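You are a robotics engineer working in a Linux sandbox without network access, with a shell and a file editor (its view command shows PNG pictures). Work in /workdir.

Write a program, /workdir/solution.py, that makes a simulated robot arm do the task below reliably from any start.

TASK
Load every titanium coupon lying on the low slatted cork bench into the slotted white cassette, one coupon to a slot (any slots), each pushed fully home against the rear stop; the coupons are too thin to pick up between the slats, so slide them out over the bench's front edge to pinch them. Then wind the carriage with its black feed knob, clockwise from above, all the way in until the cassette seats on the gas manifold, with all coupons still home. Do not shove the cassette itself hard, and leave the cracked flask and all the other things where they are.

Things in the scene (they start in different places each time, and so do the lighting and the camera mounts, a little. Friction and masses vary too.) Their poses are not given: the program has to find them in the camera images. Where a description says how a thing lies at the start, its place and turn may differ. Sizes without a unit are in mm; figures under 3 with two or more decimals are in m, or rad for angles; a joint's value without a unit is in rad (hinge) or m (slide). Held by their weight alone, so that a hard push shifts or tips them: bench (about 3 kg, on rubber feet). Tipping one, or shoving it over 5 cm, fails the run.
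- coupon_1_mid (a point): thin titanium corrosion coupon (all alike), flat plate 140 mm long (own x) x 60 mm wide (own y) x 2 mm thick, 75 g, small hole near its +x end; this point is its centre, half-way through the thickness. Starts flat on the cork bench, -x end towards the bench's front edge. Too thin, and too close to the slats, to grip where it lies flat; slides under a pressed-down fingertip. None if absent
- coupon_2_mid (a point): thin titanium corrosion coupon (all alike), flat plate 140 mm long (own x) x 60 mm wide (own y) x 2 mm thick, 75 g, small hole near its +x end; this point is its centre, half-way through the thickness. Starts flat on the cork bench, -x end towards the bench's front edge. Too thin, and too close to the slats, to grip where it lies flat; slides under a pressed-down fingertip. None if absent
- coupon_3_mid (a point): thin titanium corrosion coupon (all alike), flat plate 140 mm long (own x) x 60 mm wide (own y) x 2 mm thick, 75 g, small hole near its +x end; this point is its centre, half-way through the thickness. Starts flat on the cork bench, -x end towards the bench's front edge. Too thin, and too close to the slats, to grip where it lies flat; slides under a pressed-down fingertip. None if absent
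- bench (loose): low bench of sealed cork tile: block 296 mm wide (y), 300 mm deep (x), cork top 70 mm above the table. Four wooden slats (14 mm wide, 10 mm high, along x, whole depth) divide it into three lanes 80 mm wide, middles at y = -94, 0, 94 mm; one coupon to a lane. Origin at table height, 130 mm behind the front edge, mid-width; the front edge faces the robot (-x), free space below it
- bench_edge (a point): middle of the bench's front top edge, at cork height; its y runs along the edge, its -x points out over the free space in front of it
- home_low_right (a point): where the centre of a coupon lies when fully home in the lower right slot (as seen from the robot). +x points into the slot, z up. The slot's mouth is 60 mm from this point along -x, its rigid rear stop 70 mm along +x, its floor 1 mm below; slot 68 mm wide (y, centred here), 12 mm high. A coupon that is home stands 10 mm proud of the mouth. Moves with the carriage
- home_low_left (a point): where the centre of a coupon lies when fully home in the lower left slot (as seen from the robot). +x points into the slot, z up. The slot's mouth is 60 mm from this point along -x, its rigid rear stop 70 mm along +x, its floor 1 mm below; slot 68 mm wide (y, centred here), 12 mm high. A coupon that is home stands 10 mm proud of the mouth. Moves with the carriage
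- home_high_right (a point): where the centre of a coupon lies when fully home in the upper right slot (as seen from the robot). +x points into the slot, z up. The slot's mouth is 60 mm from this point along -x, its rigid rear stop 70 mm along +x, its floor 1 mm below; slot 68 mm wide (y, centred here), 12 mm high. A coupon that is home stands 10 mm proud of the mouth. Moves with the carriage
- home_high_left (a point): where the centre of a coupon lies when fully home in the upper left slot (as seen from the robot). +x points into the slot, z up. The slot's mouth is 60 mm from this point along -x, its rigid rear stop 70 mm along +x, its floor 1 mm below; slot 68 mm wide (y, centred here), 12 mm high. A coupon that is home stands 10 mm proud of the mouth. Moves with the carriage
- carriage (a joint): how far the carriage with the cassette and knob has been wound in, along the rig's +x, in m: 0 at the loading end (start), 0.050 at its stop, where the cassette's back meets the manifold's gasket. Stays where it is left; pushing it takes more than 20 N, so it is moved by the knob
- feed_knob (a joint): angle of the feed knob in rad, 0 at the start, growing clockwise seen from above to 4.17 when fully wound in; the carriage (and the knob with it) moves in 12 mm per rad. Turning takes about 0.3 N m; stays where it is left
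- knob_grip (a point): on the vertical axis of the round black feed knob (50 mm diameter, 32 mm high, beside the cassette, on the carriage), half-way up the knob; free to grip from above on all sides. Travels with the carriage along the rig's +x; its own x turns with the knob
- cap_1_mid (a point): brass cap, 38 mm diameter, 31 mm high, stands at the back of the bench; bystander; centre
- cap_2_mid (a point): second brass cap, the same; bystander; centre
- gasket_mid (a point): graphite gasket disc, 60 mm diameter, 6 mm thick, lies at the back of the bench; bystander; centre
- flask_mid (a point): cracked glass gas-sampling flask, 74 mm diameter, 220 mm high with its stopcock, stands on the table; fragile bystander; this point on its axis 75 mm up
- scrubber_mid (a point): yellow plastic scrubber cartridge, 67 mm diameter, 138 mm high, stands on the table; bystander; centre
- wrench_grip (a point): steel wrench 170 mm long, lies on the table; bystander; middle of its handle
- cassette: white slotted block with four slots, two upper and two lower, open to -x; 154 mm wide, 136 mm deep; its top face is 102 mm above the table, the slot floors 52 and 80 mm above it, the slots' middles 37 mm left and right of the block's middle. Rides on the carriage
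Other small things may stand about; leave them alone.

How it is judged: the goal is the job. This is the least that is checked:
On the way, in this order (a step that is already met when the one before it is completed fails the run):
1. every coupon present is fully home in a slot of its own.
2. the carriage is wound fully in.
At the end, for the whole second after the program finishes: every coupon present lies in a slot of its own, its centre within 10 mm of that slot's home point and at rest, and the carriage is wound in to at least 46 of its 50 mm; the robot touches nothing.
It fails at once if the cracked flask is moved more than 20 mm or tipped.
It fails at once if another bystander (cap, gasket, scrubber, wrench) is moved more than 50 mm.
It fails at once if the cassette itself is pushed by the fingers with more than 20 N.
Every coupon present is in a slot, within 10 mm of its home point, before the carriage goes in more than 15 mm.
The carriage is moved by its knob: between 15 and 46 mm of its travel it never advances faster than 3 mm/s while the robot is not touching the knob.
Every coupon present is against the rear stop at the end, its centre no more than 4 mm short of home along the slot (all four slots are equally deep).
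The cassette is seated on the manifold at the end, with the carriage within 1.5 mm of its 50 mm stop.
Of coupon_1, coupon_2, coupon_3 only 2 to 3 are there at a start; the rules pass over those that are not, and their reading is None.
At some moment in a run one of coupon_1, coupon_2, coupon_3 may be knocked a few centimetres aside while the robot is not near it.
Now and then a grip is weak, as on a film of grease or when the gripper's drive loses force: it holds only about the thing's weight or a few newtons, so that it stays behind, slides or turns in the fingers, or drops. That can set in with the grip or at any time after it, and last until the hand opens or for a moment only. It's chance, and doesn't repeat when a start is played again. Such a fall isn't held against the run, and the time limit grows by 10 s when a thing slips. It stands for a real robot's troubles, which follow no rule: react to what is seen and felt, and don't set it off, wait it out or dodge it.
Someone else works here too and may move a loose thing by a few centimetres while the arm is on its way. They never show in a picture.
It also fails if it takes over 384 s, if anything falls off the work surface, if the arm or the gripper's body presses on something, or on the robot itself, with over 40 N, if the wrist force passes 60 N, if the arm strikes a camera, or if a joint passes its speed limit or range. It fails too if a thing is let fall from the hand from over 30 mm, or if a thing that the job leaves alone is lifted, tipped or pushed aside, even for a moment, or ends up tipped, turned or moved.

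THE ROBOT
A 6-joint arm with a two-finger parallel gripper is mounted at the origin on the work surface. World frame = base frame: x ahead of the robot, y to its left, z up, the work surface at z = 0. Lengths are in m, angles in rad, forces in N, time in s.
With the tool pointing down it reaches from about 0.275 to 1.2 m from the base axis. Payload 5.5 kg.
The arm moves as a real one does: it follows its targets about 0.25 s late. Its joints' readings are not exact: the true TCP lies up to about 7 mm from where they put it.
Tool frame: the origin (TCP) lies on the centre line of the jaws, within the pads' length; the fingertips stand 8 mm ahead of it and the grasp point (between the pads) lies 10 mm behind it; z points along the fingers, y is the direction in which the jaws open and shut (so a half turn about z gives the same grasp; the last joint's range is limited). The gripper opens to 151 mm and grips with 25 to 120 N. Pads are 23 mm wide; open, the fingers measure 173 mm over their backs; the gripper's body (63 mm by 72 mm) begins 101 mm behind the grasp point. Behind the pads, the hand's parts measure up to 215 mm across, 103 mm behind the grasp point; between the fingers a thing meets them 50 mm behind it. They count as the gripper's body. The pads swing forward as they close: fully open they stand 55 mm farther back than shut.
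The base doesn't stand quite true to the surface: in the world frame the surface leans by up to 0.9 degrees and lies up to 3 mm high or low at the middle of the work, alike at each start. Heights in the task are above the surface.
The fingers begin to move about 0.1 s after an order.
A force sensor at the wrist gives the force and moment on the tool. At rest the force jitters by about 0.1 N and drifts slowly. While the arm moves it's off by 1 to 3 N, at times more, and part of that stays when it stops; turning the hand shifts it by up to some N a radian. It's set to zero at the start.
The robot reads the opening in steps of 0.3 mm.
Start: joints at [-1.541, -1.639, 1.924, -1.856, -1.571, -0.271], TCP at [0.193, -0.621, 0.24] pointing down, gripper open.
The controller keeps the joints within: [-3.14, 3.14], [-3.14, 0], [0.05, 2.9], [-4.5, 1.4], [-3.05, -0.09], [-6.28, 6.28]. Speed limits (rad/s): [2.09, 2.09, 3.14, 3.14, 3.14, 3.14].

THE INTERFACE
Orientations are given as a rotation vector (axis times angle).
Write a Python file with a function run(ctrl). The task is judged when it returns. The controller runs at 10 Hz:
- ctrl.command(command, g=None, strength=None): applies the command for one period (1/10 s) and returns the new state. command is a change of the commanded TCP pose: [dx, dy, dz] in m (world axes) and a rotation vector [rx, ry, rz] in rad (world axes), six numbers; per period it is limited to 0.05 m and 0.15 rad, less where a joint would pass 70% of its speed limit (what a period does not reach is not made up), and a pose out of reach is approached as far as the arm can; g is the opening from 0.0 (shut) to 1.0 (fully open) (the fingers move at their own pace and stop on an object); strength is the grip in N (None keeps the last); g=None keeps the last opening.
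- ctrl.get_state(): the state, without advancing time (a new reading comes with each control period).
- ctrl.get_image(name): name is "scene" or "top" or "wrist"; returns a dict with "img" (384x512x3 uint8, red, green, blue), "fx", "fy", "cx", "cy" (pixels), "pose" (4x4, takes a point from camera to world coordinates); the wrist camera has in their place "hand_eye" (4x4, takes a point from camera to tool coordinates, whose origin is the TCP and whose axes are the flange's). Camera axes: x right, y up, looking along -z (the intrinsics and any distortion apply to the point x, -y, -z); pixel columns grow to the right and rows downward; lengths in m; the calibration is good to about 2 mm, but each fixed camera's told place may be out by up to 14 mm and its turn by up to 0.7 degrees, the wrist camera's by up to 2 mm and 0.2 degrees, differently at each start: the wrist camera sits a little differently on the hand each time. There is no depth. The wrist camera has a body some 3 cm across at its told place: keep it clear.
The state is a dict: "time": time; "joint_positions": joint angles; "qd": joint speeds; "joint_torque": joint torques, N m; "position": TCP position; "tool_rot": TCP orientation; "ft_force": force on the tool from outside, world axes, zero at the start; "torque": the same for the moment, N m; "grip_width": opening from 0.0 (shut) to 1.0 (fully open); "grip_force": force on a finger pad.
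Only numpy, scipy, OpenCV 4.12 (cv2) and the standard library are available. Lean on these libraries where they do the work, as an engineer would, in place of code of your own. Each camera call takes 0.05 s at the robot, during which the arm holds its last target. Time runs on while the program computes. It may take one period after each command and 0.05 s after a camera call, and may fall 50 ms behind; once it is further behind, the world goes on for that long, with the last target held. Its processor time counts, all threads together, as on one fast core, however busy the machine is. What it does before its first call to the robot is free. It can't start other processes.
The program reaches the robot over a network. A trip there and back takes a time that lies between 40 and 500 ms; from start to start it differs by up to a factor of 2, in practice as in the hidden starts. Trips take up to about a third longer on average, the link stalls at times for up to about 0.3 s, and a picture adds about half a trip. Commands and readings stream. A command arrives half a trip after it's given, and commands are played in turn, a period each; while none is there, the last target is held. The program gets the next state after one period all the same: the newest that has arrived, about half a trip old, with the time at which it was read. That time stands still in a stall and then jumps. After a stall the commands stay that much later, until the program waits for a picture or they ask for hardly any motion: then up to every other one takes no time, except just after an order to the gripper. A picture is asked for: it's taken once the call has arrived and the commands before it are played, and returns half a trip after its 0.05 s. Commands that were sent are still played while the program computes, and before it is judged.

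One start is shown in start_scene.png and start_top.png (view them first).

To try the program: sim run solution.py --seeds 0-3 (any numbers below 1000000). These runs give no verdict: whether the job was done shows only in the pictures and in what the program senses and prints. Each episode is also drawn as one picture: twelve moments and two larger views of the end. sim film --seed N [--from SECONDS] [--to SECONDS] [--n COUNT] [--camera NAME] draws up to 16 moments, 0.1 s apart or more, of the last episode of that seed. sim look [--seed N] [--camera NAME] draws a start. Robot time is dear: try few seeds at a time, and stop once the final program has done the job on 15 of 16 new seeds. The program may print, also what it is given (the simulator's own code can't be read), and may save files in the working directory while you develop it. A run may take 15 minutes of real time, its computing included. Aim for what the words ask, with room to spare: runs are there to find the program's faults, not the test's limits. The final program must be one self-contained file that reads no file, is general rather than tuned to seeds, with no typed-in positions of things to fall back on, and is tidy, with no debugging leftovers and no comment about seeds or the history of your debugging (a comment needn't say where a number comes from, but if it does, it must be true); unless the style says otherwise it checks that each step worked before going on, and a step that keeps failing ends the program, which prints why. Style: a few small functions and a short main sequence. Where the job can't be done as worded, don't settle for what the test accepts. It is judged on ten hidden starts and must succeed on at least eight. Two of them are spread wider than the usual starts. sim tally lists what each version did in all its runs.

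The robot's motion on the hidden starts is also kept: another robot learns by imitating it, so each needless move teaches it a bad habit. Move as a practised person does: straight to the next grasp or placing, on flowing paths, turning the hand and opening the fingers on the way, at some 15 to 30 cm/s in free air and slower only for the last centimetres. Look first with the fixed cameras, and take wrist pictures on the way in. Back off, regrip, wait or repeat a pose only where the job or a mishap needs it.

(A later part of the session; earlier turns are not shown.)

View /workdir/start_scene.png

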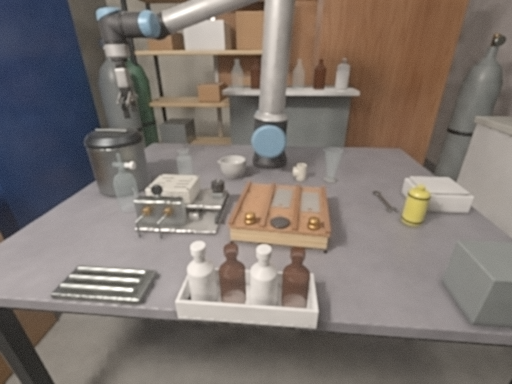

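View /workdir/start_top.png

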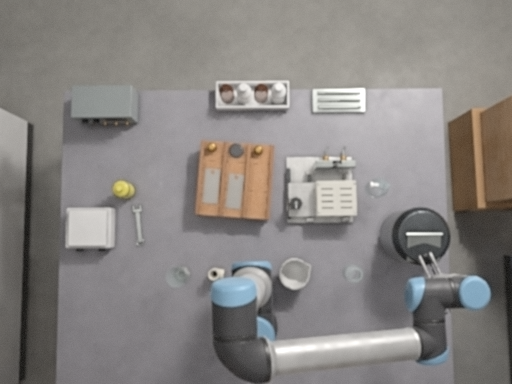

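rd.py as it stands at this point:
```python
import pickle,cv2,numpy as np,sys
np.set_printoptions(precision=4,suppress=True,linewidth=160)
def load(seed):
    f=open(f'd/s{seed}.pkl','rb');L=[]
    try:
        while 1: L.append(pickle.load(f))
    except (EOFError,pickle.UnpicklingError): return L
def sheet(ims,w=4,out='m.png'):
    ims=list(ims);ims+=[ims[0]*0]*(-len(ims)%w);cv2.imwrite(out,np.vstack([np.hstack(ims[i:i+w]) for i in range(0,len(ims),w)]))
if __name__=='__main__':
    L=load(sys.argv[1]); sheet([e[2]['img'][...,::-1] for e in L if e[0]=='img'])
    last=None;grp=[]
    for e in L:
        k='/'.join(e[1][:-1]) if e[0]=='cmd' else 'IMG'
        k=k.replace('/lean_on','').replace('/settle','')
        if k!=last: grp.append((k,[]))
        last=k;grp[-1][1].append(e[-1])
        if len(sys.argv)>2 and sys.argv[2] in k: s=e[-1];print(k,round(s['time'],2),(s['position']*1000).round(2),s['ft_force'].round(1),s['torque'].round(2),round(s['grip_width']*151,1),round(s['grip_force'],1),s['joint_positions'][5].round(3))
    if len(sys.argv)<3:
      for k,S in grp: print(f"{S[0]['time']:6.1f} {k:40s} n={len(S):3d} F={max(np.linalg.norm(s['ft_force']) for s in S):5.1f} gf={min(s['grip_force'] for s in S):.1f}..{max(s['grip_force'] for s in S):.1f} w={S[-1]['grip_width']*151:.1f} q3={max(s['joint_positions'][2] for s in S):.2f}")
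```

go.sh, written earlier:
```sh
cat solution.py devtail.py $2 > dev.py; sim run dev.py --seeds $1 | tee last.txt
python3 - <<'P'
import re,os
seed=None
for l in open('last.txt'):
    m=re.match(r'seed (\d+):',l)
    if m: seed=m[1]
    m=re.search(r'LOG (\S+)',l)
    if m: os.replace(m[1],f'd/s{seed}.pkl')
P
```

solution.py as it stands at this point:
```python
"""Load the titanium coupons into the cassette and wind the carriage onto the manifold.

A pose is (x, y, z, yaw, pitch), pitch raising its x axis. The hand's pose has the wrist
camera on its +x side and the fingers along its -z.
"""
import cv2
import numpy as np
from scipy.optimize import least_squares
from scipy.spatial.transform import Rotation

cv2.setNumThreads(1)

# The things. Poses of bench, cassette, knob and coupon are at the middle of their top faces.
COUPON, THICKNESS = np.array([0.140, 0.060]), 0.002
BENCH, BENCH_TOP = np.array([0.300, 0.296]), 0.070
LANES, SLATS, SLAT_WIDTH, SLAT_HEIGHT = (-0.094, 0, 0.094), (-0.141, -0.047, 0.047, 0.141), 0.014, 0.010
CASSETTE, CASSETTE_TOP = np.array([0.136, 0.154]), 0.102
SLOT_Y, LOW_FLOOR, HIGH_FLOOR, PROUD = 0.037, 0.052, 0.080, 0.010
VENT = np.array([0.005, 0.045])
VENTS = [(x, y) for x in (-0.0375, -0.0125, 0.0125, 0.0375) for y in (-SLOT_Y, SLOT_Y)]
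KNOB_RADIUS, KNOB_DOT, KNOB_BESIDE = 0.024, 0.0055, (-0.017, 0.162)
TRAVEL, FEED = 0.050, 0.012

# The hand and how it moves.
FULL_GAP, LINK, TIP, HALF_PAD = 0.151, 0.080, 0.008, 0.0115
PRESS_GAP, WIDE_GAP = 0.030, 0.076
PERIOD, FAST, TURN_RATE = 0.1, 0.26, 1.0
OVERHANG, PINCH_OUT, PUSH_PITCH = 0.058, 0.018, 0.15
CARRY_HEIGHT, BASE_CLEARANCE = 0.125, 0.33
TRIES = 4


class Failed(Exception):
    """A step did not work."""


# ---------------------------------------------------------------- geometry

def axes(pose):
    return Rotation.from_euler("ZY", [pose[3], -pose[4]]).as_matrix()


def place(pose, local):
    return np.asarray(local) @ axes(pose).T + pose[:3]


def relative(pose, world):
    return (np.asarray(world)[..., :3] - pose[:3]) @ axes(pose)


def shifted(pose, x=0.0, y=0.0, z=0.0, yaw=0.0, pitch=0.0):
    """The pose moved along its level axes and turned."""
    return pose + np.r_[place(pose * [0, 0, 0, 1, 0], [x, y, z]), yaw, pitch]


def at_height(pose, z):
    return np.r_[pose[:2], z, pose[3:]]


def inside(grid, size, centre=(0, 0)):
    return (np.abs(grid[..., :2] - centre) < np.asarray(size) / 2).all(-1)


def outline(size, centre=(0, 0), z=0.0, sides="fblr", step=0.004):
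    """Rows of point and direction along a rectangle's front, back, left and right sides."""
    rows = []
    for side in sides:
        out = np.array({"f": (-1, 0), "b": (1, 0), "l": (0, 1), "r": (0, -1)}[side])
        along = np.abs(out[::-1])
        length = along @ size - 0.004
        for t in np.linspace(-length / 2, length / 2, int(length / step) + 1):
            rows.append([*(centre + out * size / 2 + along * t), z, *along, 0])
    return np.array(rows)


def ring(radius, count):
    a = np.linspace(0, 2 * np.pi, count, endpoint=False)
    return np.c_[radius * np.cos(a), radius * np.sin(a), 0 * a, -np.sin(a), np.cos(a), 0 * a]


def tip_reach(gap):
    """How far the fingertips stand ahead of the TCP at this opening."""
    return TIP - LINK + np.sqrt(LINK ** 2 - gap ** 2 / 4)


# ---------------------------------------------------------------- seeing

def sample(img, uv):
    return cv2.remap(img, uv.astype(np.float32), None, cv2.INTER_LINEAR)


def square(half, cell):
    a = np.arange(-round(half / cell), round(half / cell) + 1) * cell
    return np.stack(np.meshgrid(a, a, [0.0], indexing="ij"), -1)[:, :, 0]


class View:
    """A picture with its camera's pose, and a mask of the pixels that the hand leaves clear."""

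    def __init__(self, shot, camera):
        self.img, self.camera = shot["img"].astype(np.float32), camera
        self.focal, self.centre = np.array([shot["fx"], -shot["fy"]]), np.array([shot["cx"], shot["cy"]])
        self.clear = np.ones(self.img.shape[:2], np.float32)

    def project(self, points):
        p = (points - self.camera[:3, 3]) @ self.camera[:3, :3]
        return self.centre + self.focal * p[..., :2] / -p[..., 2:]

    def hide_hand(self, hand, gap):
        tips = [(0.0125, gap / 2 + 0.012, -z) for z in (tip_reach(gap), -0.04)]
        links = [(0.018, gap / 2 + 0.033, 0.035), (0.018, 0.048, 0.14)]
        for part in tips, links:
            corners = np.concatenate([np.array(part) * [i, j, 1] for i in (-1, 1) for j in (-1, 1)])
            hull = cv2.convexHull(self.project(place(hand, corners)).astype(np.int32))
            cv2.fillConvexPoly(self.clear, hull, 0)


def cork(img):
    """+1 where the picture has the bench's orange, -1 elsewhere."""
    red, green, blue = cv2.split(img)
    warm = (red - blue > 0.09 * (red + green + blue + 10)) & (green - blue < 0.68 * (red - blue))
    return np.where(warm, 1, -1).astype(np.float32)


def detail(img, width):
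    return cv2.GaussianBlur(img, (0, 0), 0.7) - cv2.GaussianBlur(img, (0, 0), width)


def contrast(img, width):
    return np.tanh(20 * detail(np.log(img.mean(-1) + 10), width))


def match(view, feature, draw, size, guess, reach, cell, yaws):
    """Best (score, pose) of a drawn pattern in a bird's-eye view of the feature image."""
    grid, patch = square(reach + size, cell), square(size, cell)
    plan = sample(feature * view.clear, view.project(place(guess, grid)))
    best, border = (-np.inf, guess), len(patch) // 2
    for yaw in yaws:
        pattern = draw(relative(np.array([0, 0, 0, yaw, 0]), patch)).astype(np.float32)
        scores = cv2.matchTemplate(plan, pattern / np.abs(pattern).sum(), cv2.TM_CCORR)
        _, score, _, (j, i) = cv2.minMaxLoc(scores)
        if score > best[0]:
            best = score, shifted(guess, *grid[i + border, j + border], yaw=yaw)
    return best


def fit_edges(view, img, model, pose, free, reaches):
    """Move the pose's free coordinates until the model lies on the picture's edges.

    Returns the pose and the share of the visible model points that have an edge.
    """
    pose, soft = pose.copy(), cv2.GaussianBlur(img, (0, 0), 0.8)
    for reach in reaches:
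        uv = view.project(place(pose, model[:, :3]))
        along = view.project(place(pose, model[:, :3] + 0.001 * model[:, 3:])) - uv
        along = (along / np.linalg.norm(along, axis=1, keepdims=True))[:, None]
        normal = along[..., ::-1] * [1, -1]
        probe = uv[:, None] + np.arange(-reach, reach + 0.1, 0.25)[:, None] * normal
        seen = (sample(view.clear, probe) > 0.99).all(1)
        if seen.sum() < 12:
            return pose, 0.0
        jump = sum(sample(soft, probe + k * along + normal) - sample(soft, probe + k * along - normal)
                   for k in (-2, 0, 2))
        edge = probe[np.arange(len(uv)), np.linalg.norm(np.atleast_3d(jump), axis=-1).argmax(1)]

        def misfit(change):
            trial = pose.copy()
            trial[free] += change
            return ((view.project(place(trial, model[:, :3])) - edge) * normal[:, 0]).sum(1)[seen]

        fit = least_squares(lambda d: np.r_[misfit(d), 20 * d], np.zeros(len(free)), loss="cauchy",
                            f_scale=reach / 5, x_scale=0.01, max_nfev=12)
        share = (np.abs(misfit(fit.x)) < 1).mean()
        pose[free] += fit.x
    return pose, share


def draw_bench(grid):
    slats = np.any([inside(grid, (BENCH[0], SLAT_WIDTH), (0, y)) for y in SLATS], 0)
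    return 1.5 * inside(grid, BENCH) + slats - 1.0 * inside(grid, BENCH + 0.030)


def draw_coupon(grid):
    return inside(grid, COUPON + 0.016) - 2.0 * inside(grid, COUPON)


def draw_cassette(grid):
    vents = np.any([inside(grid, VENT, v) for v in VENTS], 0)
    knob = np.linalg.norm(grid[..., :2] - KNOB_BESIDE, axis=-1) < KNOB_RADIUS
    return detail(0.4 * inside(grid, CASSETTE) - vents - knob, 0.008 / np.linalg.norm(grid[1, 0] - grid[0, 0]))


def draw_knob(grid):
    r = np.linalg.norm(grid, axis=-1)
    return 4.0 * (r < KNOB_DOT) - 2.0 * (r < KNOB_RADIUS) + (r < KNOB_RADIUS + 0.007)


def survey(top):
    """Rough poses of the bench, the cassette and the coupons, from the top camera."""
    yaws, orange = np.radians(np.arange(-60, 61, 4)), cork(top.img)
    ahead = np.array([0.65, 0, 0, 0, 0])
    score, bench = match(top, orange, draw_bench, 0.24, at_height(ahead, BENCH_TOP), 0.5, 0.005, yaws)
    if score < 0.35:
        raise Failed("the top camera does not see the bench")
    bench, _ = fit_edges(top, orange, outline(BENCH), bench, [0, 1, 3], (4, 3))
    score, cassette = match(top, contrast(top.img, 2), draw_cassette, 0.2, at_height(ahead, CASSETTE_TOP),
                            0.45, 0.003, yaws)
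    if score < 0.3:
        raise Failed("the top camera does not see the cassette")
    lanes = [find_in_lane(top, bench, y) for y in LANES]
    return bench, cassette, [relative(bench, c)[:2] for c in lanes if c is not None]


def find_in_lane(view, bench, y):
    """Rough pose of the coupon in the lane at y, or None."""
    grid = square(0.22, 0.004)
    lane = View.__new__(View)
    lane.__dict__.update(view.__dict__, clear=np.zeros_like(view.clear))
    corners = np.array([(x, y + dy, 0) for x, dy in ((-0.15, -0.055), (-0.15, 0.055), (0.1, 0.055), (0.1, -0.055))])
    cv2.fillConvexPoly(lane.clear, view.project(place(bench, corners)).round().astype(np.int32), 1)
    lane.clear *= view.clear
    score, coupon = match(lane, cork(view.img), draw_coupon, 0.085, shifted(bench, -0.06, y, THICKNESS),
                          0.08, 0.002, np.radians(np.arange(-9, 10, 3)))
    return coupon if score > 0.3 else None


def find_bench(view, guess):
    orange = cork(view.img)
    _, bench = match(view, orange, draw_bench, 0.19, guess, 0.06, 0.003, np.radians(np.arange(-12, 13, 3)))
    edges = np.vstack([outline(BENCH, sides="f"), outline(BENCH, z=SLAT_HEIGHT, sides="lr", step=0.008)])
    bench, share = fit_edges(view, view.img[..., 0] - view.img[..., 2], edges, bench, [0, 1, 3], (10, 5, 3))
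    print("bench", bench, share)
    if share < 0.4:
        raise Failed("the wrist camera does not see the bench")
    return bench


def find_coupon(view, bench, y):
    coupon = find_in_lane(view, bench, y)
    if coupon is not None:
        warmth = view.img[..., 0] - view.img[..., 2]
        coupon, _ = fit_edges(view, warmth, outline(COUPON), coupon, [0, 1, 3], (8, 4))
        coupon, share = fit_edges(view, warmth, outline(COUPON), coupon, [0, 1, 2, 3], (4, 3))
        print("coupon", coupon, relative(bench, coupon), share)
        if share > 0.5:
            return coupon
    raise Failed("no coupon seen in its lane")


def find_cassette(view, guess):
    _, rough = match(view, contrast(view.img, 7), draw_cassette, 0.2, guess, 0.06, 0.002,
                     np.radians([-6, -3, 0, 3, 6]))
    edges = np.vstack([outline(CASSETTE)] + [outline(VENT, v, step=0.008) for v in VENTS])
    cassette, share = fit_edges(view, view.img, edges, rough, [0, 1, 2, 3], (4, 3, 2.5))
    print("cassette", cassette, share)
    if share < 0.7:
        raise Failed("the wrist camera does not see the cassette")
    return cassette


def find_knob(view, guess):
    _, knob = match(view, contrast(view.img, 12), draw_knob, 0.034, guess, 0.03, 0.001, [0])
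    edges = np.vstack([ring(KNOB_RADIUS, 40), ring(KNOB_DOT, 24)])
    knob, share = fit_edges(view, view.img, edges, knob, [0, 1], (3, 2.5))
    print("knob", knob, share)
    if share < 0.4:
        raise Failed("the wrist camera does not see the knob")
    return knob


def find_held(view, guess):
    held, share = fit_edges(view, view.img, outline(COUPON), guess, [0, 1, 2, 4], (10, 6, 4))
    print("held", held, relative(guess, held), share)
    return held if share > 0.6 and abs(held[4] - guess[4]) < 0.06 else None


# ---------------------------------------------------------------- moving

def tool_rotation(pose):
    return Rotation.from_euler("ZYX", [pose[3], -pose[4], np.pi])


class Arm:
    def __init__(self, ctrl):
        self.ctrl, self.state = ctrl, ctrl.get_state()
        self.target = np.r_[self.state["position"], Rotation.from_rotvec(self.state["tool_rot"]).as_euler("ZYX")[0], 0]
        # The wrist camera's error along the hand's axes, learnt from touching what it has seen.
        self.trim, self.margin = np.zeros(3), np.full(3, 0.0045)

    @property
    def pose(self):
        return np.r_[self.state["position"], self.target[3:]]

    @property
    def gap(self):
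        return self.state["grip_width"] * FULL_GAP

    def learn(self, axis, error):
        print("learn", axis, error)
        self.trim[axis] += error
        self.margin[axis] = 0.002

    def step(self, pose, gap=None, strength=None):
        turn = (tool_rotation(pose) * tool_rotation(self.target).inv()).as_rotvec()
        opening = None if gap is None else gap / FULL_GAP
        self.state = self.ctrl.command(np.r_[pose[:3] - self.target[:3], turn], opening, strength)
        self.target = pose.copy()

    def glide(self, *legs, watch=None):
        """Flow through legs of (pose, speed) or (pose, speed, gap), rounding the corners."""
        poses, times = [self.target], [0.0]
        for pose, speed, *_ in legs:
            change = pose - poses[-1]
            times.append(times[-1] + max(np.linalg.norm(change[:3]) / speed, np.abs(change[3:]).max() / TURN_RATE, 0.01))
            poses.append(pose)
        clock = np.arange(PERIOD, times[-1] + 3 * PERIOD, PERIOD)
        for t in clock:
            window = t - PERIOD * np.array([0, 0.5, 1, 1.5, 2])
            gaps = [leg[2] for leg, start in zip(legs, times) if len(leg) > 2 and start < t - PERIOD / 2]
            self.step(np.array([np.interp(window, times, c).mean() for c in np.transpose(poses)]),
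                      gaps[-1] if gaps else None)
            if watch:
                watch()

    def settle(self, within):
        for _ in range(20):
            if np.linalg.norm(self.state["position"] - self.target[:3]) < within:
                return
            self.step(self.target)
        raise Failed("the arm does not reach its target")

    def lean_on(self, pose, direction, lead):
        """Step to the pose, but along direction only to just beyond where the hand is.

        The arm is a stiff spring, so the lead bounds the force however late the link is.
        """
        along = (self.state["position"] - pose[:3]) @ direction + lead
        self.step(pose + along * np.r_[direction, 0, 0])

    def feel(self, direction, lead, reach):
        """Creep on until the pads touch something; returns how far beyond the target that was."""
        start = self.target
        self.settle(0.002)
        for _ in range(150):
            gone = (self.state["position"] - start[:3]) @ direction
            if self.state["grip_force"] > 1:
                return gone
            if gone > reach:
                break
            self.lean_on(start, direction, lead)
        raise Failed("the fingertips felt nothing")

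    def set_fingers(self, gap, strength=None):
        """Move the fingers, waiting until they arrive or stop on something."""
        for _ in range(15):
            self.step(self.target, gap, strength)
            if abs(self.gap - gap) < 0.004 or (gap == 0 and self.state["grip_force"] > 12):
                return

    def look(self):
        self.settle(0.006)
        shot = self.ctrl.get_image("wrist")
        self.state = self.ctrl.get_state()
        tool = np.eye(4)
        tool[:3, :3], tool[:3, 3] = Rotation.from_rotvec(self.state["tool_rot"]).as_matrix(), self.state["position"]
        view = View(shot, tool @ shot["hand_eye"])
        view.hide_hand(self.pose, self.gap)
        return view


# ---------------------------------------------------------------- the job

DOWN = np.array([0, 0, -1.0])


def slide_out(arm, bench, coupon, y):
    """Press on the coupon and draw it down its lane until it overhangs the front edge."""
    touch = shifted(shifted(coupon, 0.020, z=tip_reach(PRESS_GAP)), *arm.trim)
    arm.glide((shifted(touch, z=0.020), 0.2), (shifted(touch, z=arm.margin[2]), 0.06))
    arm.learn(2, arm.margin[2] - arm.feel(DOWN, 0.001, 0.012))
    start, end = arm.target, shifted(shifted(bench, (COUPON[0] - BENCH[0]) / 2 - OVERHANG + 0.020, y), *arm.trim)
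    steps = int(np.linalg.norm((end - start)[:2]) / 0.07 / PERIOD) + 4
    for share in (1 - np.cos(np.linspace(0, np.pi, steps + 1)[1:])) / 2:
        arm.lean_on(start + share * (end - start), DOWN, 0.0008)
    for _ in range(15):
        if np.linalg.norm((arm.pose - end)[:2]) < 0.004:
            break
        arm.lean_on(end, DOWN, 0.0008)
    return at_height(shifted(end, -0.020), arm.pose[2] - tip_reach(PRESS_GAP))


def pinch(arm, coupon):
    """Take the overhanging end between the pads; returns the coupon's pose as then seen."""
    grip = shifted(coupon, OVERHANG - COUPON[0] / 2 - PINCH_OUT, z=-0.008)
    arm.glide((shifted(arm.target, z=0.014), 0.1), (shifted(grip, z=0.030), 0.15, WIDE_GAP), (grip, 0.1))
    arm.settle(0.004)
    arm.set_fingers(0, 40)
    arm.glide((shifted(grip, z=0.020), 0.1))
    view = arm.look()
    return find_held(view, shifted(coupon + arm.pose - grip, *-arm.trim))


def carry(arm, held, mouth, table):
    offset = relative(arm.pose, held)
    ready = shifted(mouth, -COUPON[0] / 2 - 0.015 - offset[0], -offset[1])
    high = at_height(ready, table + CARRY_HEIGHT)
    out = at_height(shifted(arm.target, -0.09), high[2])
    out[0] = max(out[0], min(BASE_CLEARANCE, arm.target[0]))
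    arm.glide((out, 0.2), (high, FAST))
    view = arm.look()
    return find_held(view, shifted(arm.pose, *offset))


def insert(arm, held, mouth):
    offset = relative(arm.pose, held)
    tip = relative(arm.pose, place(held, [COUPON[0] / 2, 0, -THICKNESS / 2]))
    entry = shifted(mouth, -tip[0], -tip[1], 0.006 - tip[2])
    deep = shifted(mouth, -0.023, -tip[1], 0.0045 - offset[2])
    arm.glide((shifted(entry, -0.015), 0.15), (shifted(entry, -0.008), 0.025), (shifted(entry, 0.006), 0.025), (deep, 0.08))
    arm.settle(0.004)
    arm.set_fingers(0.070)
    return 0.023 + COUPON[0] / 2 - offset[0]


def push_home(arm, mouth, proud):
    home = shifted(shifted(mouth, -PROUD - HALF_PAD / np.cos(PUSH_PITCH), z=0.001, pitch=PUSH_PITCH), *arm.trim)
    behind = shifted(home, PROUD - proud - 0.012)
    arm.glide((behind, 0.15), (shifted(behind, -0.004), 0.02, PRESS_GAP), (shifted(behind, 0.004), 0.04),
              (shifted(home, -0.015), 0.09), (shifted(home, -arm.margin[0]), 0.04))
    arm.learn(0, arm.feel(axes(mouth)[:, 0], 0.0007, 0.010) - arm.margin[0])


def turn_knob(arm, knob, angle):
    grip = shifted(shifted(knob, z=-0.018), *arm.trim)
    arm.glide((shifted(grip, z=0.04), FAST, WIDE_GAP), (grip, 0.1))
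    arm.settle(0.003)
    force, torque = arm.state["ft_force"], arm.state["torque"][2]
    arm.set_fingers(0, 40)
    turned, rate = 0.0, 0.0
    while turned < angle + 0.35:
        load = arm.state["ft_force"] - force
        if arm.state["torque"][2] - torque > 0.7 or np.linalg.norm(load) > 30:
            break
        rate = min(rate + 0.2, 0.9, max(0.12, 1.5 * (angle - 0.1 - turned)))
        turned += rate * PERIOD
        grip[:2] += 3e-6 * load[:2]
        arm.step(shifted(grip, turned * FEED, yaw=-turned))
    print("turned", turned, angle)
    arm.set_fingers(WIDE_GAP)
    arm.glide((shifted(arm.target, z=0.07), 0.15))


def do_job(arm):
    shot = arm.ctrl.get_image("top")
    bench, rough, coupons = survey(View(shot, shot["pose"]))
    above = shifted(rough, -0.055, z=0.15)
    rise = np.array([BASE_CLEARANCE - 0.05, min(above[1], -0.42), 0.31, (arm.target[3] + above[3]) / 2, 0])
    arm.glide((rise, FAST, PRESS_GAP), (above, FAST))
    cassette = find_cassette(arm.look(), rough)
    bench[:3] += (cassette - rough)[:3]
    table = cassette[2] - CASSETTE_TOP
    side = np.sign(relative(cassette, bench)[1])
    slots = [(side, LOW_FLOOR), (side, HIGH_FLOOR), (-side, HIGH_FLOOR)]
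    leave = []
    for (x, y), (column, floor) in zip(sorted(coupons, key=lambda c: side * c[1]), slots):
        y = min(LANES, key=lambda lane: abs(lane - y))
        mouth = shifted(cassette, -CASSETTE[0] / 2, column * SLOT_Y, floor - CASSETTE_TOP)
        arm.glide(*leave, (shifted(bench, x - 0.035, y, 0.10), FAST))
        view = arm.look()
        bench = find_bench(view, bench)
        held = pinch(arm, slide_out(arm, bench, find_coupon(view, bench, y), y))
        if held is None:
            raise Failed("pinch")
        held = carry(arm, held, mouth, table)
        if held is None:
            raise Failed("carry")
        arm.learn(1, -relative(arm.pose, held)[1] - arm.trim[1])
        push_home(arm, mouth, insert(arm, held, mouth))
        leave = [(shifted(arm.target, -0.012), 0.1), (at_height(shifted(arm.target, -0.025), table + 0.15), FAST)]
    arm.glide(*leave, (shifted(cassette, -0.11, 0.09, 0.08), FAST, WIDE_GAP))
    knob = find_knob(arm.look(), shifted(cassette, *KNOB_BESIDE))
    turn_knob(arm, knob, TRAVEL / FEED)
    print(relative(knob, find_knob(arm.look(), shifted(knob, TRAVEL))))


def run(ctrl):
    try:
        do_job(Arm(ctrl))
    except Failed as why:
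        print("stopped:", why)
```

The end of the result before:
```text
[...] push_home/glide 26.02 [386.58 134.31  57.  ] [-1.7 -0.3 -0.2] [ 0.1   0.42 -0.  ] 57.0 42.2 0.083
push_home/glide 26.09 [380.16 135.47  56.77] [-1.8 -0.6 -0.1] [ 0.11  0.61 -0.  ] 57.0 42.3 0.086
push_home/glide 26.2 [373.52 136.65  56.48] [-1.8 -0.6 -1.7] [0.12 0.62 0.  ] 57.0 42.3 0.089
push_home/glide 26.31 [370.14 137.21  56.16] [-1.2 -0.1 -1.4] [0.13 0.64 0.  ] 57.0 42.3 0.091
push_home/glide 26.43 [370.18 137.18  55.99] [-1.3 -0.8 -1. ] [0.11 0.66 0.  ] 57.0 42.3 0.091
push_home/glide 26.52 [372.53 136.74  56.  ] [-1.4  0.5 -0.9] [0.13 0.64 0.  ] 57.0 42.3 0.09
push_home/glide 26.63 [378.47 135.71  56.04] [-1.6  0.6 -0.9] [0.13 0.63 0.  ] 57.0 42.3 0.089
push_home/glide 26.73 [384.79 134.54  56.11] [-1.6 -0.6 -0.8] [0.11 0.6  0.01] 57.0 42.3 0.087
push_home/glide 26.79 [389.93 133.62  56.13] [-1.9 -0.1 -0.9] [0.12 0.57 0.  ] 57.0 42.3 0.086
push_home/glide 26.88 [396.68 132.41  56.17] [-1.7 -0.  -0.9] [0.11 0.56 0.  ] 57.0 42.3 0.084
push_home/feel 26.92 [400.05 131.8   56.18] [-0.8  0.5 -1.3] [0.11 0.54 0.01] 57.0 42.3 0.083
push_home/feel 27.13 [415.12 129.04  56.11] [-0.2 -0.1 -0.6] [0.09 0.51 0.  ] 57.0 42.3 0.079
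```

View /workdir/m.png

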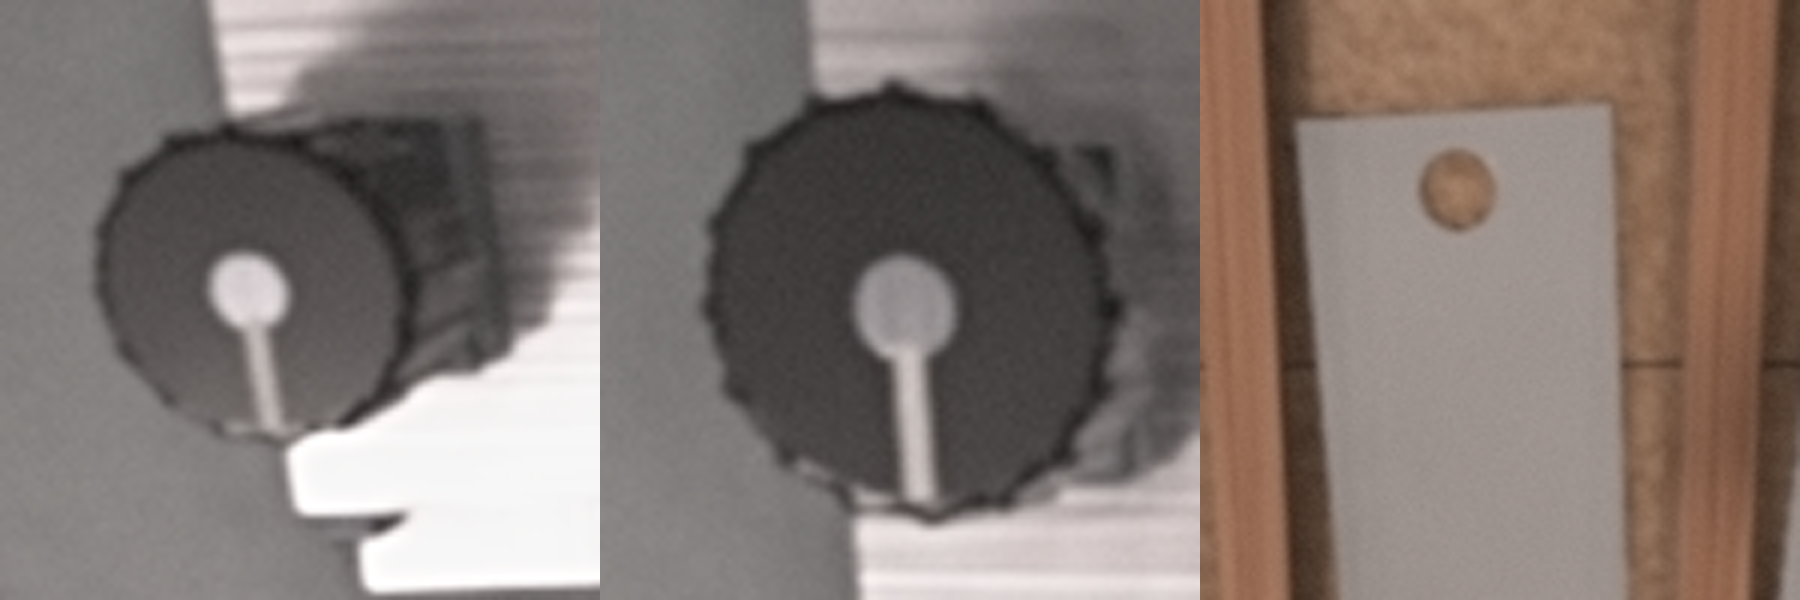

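```bash
cd /workdir; python3 - <<'E'
s=open('solution.py').read()
def rep(a,b):
    global s
    assert a in s,a
    s=s.replace(a,b)
rep("coupon, share = fit_edges(view, warmth, outline(COUPON), coupon, [0, 1, 2, 3], (4, 3))","coupon, share = fit_edges(view, view.img, outline(COUPON), coupon, [0, 1, 2, 3], (2.5, 2.5))")
rep("""    arm.glide((behind, 0.15), (shifted(behind, -0.004), 0.02, PRESS_GAP), (shifted(behind, 0.004), 0.04),
""","""    arm.glide((behind, 0.2))
    arm.settle(0.012)
    arm.glide((shifted(behind, 0.012), 0.05, PRESS_GAP),
""")
rep("PROUD - proud - 0.012","PROUD - proud - 0.015")
rep("(shifted(arm.target, z=0.014), 0.1), (shifted(grip, z=0.030), 0.15, WIDE_GAP), (grip, 0.1))","(shifted(arm.target, z=0.018), 0.1), (shifted(grip, -0.008, z=0.034), 0.15, WIDE_GAP),\n              (shifted(grip, -0.003, z=0.01), 0.1), (grip, 0.1))")
rep("    arm.glide((shifted(arm.target, z=0.07), 0.15))\n","")
rep("    print(relative(knob, find_knob(arm.look(), shifted(knob, TRAVEL))))","""    front = shifted(cassette, TRAVEL - CASSETTE[0] / 2, z=0.10)
    front[3] = arm.target[3]
    arm.glide((shifted(arm.target, z=0.06), 0.15), (shifted(front, -0.055), FAST))
    print(relative(cassette, find_cassette(arm.look(), shifted(cassette, TRAVEL))))""")
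rep("slots = [(side, LOW_FLOOR), (side, HIGH_FLOOR), (-side, HIGH_FLOOR)]","slots = [(side, LOW_FLOOR), (side, HIGH_FLOOR), (-side, HIGH_FLOOR)][-len(coupons):]")
open('solution.py','w').write(s)
E
bash go.sh 0-2; python3 rd.py 0 turn_knob | tail -85 | awk 'NR%2'; python3 rd.py 2
```

View /workdir/m.png

```text
seed 0: ran (46.03 s, 0.34 s of it while the program computed)
  peaks (forces smoothed over 0.04 s; joint_speed as a share of its limit): {'wrist_N': 12.64, 'joint_speed': 0.36}
  printed:
    LOG d/log_2251176.pkl
    cassette [ 0.5265  0.1465  0.1098 -0.1791  0.    ] 0.97265625
    bench [ 0.5974 -0.1352  0.0778 -0.2084  0.    ] 0.5857142857142857
    coupon [ 0.5349 -0.1213  0.0784 -0.1598  0.    ] [-0.064   0.0007  0.0006] 1.0
    learn 2 -0.0012600271169966636
    held [ 0.4638 -0.107   0.0983 -0.2084  0.0088] [ 0.0015 -0.0001 -0.0005] 0.9821428571428571
    held [ 0.3696  0.1372  0.14   -0.1791  0.0112] [ 0.0003  0.0001 -0.0015] 0.8928571428571429
    learn 1 3.353547966465728e-05
    learn 0 0.0018671217061431104
    bench [ 0.5973 -0.1361  0.0778 -0.2089  0.    ] 0.8780487804878049
    coupon [ 0.5444 -0.2232  0.0799 -0.2792  0.    ] [-0.0337 -0.0961  0.0021] 1.0
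    learn 2 -0.0019593489682136218
    held [ 0.4449 -0.2002  0.0965 -0.2089 -0.0651] [ 0.0022 -0.0004 -0.0038] 0.9821428571428571
    stopped: pinch
seed 1: ran (18.17 s, 0.57 s of it while the program computed)
  peaks (forces smoothed over 0.04 s; joint_speed as a share of its limit): {'wrist_N': 11.95, 'joint_speed': 0.26}
  printed:
    LOG d/log_2251199.pkl
    cassette [ 0.5543 -0.1557  0.1073  0.37    0.    ] 0.9609375
    bench [ 0.5227  0.2725  0.0753 -0.0074  0.    ] 0.5076923076923077
    coupon [ 0.5057  0.2694  0.0805 -0.0552  0.    ] [-0.017  -0.0032  0.0052] 0.9733333333333334
    learn 2 -0.0007644809085010267
    held [ 0.385   0.2735  0.1026 -0.0074 -0.1147] [ 0.0004 -0.      0.0014] 0.6071428571428571
    stopped: pinch
seed 2: ran (104.01 s, 0.68 s of it while the program computed)
  peaks (forces smoothed over 0.04 s; joint_speed as a share of its limit): {'wrist_N': 21.76, 'joint_speed': 0.33}; upsets: ['coupon_3 knocked at 58.8 s']
  printed:
    LOG d/log_2251205.pkl
    cassette [ 0.6299  0.1721  0.1079 -0.0495  0.    ] 0.9615384615384616
    bench [ 0.6173 -0.1423  0.0759 -0.0546  0.    ] 0.8490566037735849
    coupon [ 0.5962 -0.0463  0.077  -0.0623  0.    ] [-0.0263  0.0947  0.001 ] 1.0
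    learn 2 -5.01650005985026e-05
    held [ 0.4904 -0.0408  0.0971 -0.0546  0.036 ] [ 0.0058  0.0005 -0.0005] 0.8275862068965517
    held [ 0.4755  0.1426  0.1366 -0.0495  0.0386] [ 0.0004  0.0001 -0.0018] 0.8793103448275862
    learn 1 -0.0005303757681807793
    learn 0 0.002009523066107754
    bench [ 0.6167 -0.1421  0.0759 -0.0475  0.    ] 0.7272727272727273
    coupon [ 0.5921 -0.1419  0.0764  0.0119  0.    ] [-0.0246 -0.001   0.0004] 0.9452054794520548
    learn 2 0.00022367274068647684
    held [ 0.4845 -0.1358  0.0959 -0.0475  0.0571] [ 0.0057  0.0001 -0.001 ] 0.8275862068965517
    held [ 0.4754  0.1427  0.1357 -0.0495  0.0584] [ 0.0003  0.0001 -0.002 ] 0.7758620689655172
    learn 1 -0.00020019148077982248
    learn 0 0.0001231239830657765
    bench [ 0.6179 -0.1427  0.0759 -0.0525  0.    ] 0.925
    coupon [ 0.5711 -0.2245  0.0839 -0.0544  0.    ] [-0.0424 -0.0842  0.0079] 1.0
    learn 2 -0.007684512210173454
    held [ 0.4757 -0.23    0.0976 -0.0525  0.0216] [ 0.0006 -0.0007 -0.0067] 0.9444444444444444
    held [ 0.4791  0.2165  0.1384 -0.0495  0.0165] [ 0.0003  0.0001 -0.0012] 0.8888888888888888
    learn 1 0.0005985171655923649
    learn 0 0.0010146083448047548
    knob [ 0.6199  0.3335  0.1079 -0.0495  0.    ] 0.6875
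    turned 4.254330257003579 4.166666666666667
    cassette [ 0.6838  0.1672  0.1074 -0.0513  0.    ] 0.9948453608247423
    [ 0.0542 -0.0022 -0.0006]
seed 0 drawn, picture: /workdir/pics/film_9_0.png
seed 1 drawn, picture: /workdir/pics/film_9_1.png
seed 2 drawn, picture: /workdir/pics/film_9_2.png
3 run
   0.3 IMG                                      n=  1 F=  0.2 gf=0.0..0.0 w=150.9 q3=1.92
   0.7 glide                                    n= 37 F=  3.1 gf=0.0..0.0 w=29.9 q3=2.13
   4.4 look                                     n=  6 F=  2.6 gf=0.0..0.0 w=29.9 q3=2.02
   5.3 IMG                                      n=  1 F=  0.1 gf=0.0..0.0 w=29.9 q3=1.96
   5.5 glide                                    n= 12 F=  2.6 gf=0.0..0.0 w=29.9 q3=2.09
   6.7 look                                     n=  6 F=  2.2 gf=0.0..0.0 w=29.9 q3=2.14
   7.7 IMG                                      n=  1 F=  0.4 gf=0.0..0.0 w=29.9 q3=2.14
   7.8 slide_out/glide                          n= 10 F=  3.0 gf=0.0..0.0 w=29.9 q3=2.15
   8.8 slide_out/feel                           n= 38 F=  4.0 gf=0.0..1.9 w=29.9 q3=2.16
  12.6 slide_out                                n= 24 F= 11.3 gf=2.7..5.3 w=29.9 q3=2.34
  15.0 pinch/glide                              n= 12 F=  9.1 gf=0.0..4.3 w=76.0 q3=2.40
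  16.2 pinch                                    n=  4 F=  1.4 gf=0.0..0.4 w=76.0 q3=2.43
  16.6 pinch/set_fingers                        n=  5 F=  2.1 gf=0.0..15.4 w=59.2 q3=2.43
  17.1 pinch/glide                              n=  4 F=  5.4 gf=41.3..41.3 w=57.8 q3=2.43
  17.5 pinch/look                               n=  5 F=  1.6 gf=42.4..42.4 w=57.8 q3=2.43
  18.3 IMG                                      n=  1 F=  0.6 gf=42.4..42.4 w=57.8 q3=2.41
  18.4 carry/glide                              n= 15 F=  2.7 gf=42.4..42.4 w=57.8 q3=2.45
  19.8 carry/look                               n=  6 F=  2.7 gf=42.4..42.4 w=57.8 q3=2.42
  20.8 IMG                                      n=  1 F=  0.9 gf=42.4..42.4 w=57.8 q3=2.35
  20.9 insert/glide                             n= 26 F=  2.0 gf=42.4..42.4 w=57.8 q3=2.43
  23.5 insert                                   n=  4 F=  1.1 gf=42.4..42.4 w=57.8 q3=2.32
  23.9 insert/set_fingers                       n=  5 F=  0.8 gf=0.0..42.4 w=69.8 q3=2.30
  24.4 push_home/glide                          n=  6 F=  2.6 gf=0.0..0.0 w=70.1 q3=2.33
  25.0 push_home                                n=  4 F=  2.0 gf=0.0..0.0 w=70.1 q3=2.47
  25.4 push_home/glide                          n= 11 F=  1.7 gf=0.0..0.2 w=29.9 q3=2.49
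  26.4 push_home/feel                           n= 75 F=  3.4 gf=0.0..1.2 w=29.9 q3=2.45
  34.0 glide                                    n= 18 F=  4.7 gf=0.0..1.9 w=29.9 q3=2.40
  35.8 look                                     n=  6 F=  1.7 gf=0.0..0.0 w=29.9 q3=2.20
  36.8 IMG                                      n=  1 F=  0.3 gf=0.0..0.0 w=29.9 q3=2.12
  36.9 slide_out/glide                          n= 10 F=  2.0 gf=0.0..0.0 w=29.9 q3=2.13
  37.9 slide_out/feel                           n= 24 F=  3.5 gf=0.0..1.7 w=29.9 q3=2.14
  40.3 slide_out                                n= 24 F= 12.4 gf=2.9..5.9 w=29.9 q3=2.32
  42.7 pinch/glide                              n= 12 F= 10.5 gf=0.0..4.9 w=76.0 q3=2.37
  43.8 pinch                                    n=  5 F=  1.3 gf=0.0..0.3 w=76.0 q3=2.41
  44.4 pinch/set_fingers                        n=  5 F=  6.4 gf=0.0..36.8 w=58.1 q3=2.41
  44.9 pinch/glide                              n=  5 F=  5.6 gf=41.2..42.3 w=57.8 q3=2.41
  45.4 pinch/look                               n=  3 F=  1.8 gf=42.3..42.3 w=57.8 q3=2.41
  46.0 IMG                                      n=  1 F=  0.9 gf=42.3..42.3 w=57.8 q3=2.39
  46.1 carry/glide                              n= 18 F=  2.7 gf=42.3..42.3 w=57.8 q3=2.44
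  48.0 carry/look                               n=  6 F=  2.1 gf=42.3..42.3 w=57.8 q3=2.39
  48.9 IMG                                      n=  1 F=  0.8 gf=42.3..42.3 w=57.8 q3=2.34
  49.0 insert/glide                             n= 23 F=  1.8 gf=42.3..42.3 w=57.8 q3=2.40
  51.3 insert                                   n=  5 F=  1.7 gf=42.3..42.3 w=57.8 q3=2.30
  51.8 insert/set_fingers                       n=  5 F=  1.0 gf=0.0..42.3 w=70.1 q3=2.27
  52.3 push_home/glide                          n=  6 F=  0.7 gf=0.0..0.0 w=70.1 q3=2.30
  52.9 push_home                                n=  3 F=  1.1 gf=0.0..0.0 w=70.1 q3=2.42
  53.2 push_home/glide                          n= 12 F=  1.4 gf=0.0..0.1 w=29.9 q3=2.46
  54.4 push_home/feel                           n= 33 F=  2.9 gf=0.0..1.1 w=29.9 q3=2.39
  57.7 glide                                    n= 21 F=  4.7 gf=0.0..1.9 w=29.9 q3=2.37
  59.8 look                                     n=  6 F=  1.7 gf=0.0..0.0 w=29.9 q3=2.14
  60.7 IMG                                      n=  1 F=  0.1 gf=0.0..0.0 w=29.9 q3=2.08
  60.9 slide_out/glide                          n=  9 F=  2.4 gf=0.0..0.0 w=29.9 q3=2.11
  61.8 slide_out/feel                           n= 71 F=  4.6 gf=0.0..2.1 w=29.9 q3=2.14
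  68.9 slide_out                                n= 22 F= 11.8 gf=2.8..5.6 w=29.9 q3=2.28
  71.1 pinch/glide                              n= 12 F=  9.6 gf=0.0..4.6 w=76.0 q3=2.33
  72.3 pinch                                    n=  4 F=  1.1 gf=0.0..0.0 w=76.0 q3=2.36
  72.7 pinch/set_fingers                        n=  6 F=  5.8 gf=0.0..41.3 w=57.8 q3=2.37
  73.3 pinch/glide                              n=  5 F=  6.1 gf=41.3..42.3 w=57.8 q3=2.37
  73.8 pinch/look                               n=  3 F=  1.2 gf=42.3..42.3 w=57.8 q3=2.36
  74.5 IMG                                      n=  1 F=  0.3 gf=42.4..42.4 w=57.8 q3=2.34
  74.6 carry/glide                              n= 25 F=  2.7 gf=42.4..42.4 w=57.8 q3=2.43
  77.0 carry/look                               n=  6 F=  1.9 gf=42.4..42.4 w=57.8 q3=2.35
  78.0 IMG                                      n=  1 F=  0.7 gf=42.4..42.4 w=57.8 q3=2.29
  78.1 insert/glide                             n= 23 F=  1.7 gf=42.4..42.4 w=57.8 q3=2.34
  80.4 insert                                   n=  4 F=  1.4 gf=42.4..42.4 w=57.8 q3=2.26
  80.8 insert/set_fingers                       n=  5 F=  1.0 gf=0.0..42.4 w=69.8 q3=2.23
  81.3 push_home/glide                          n=  6 F=  2.3 gf=0.0..0.0 w=70.1 q3=2.26
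  81.9 push_home                                n=  4 F=  1.7 gf=0.0..0.0 w=70.1 q3=2.40
  82.3 push_home/glide                          n= 13 F=  1.7 gf=0.0..0.1 w=29.9 q3=2.42
  83.6 push_home/feel                           n= 42 F=  2.5 gf=0.0..1.0 w=29.9 q3=2.35
  87.8 glide                                    n=  9 F=  4.3 gf=0.0..1.8 w=44.4 q3=2.33
  88.7 look                                     n=  6 F=  2.1 gf=0.0..0.0 w=76.0 q3=2.26
  89.6 IMG                                      n=  1 F=  0.3 gf=0.0..0.0 w=76.0 q3=2.09
  89.7 turn_knob/glide                          n= 12 F=  2.5 gf=0.0..0.0 w=76.0 q3=2.09
  90.9 turn_knob                                n=  4 F=  1.3 gf=0.0..0.0 w=76.0 q3=2.01
  91.3 turn_knob/set_fingers                    n=  6 F=  9.1 gf=0.0..40.9 w=48.6 q3=2.01
  91.9 turn_knob                                n= 75 F= 22.4 gf=40.7..41.8 w=48.6 q3=2.01
  99.4 turn_knob/set_fingers                    n=  7 F=  5.7 gf=0.0..41.8 w=76.0 q3=1.93
 100.1 glide                                    n= 15 F=  2.1 gf=0.0..0.0 w=76.0 q3=1.93
 101.6 look                                     n=  6 F=  2.3 gf=0.0..0.0 w=76.0 q3=1.97
 102.5 IMG                                      n=  1 F=  0.1 gf=0.0..0.0 w=76.0 q3=1.97
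```

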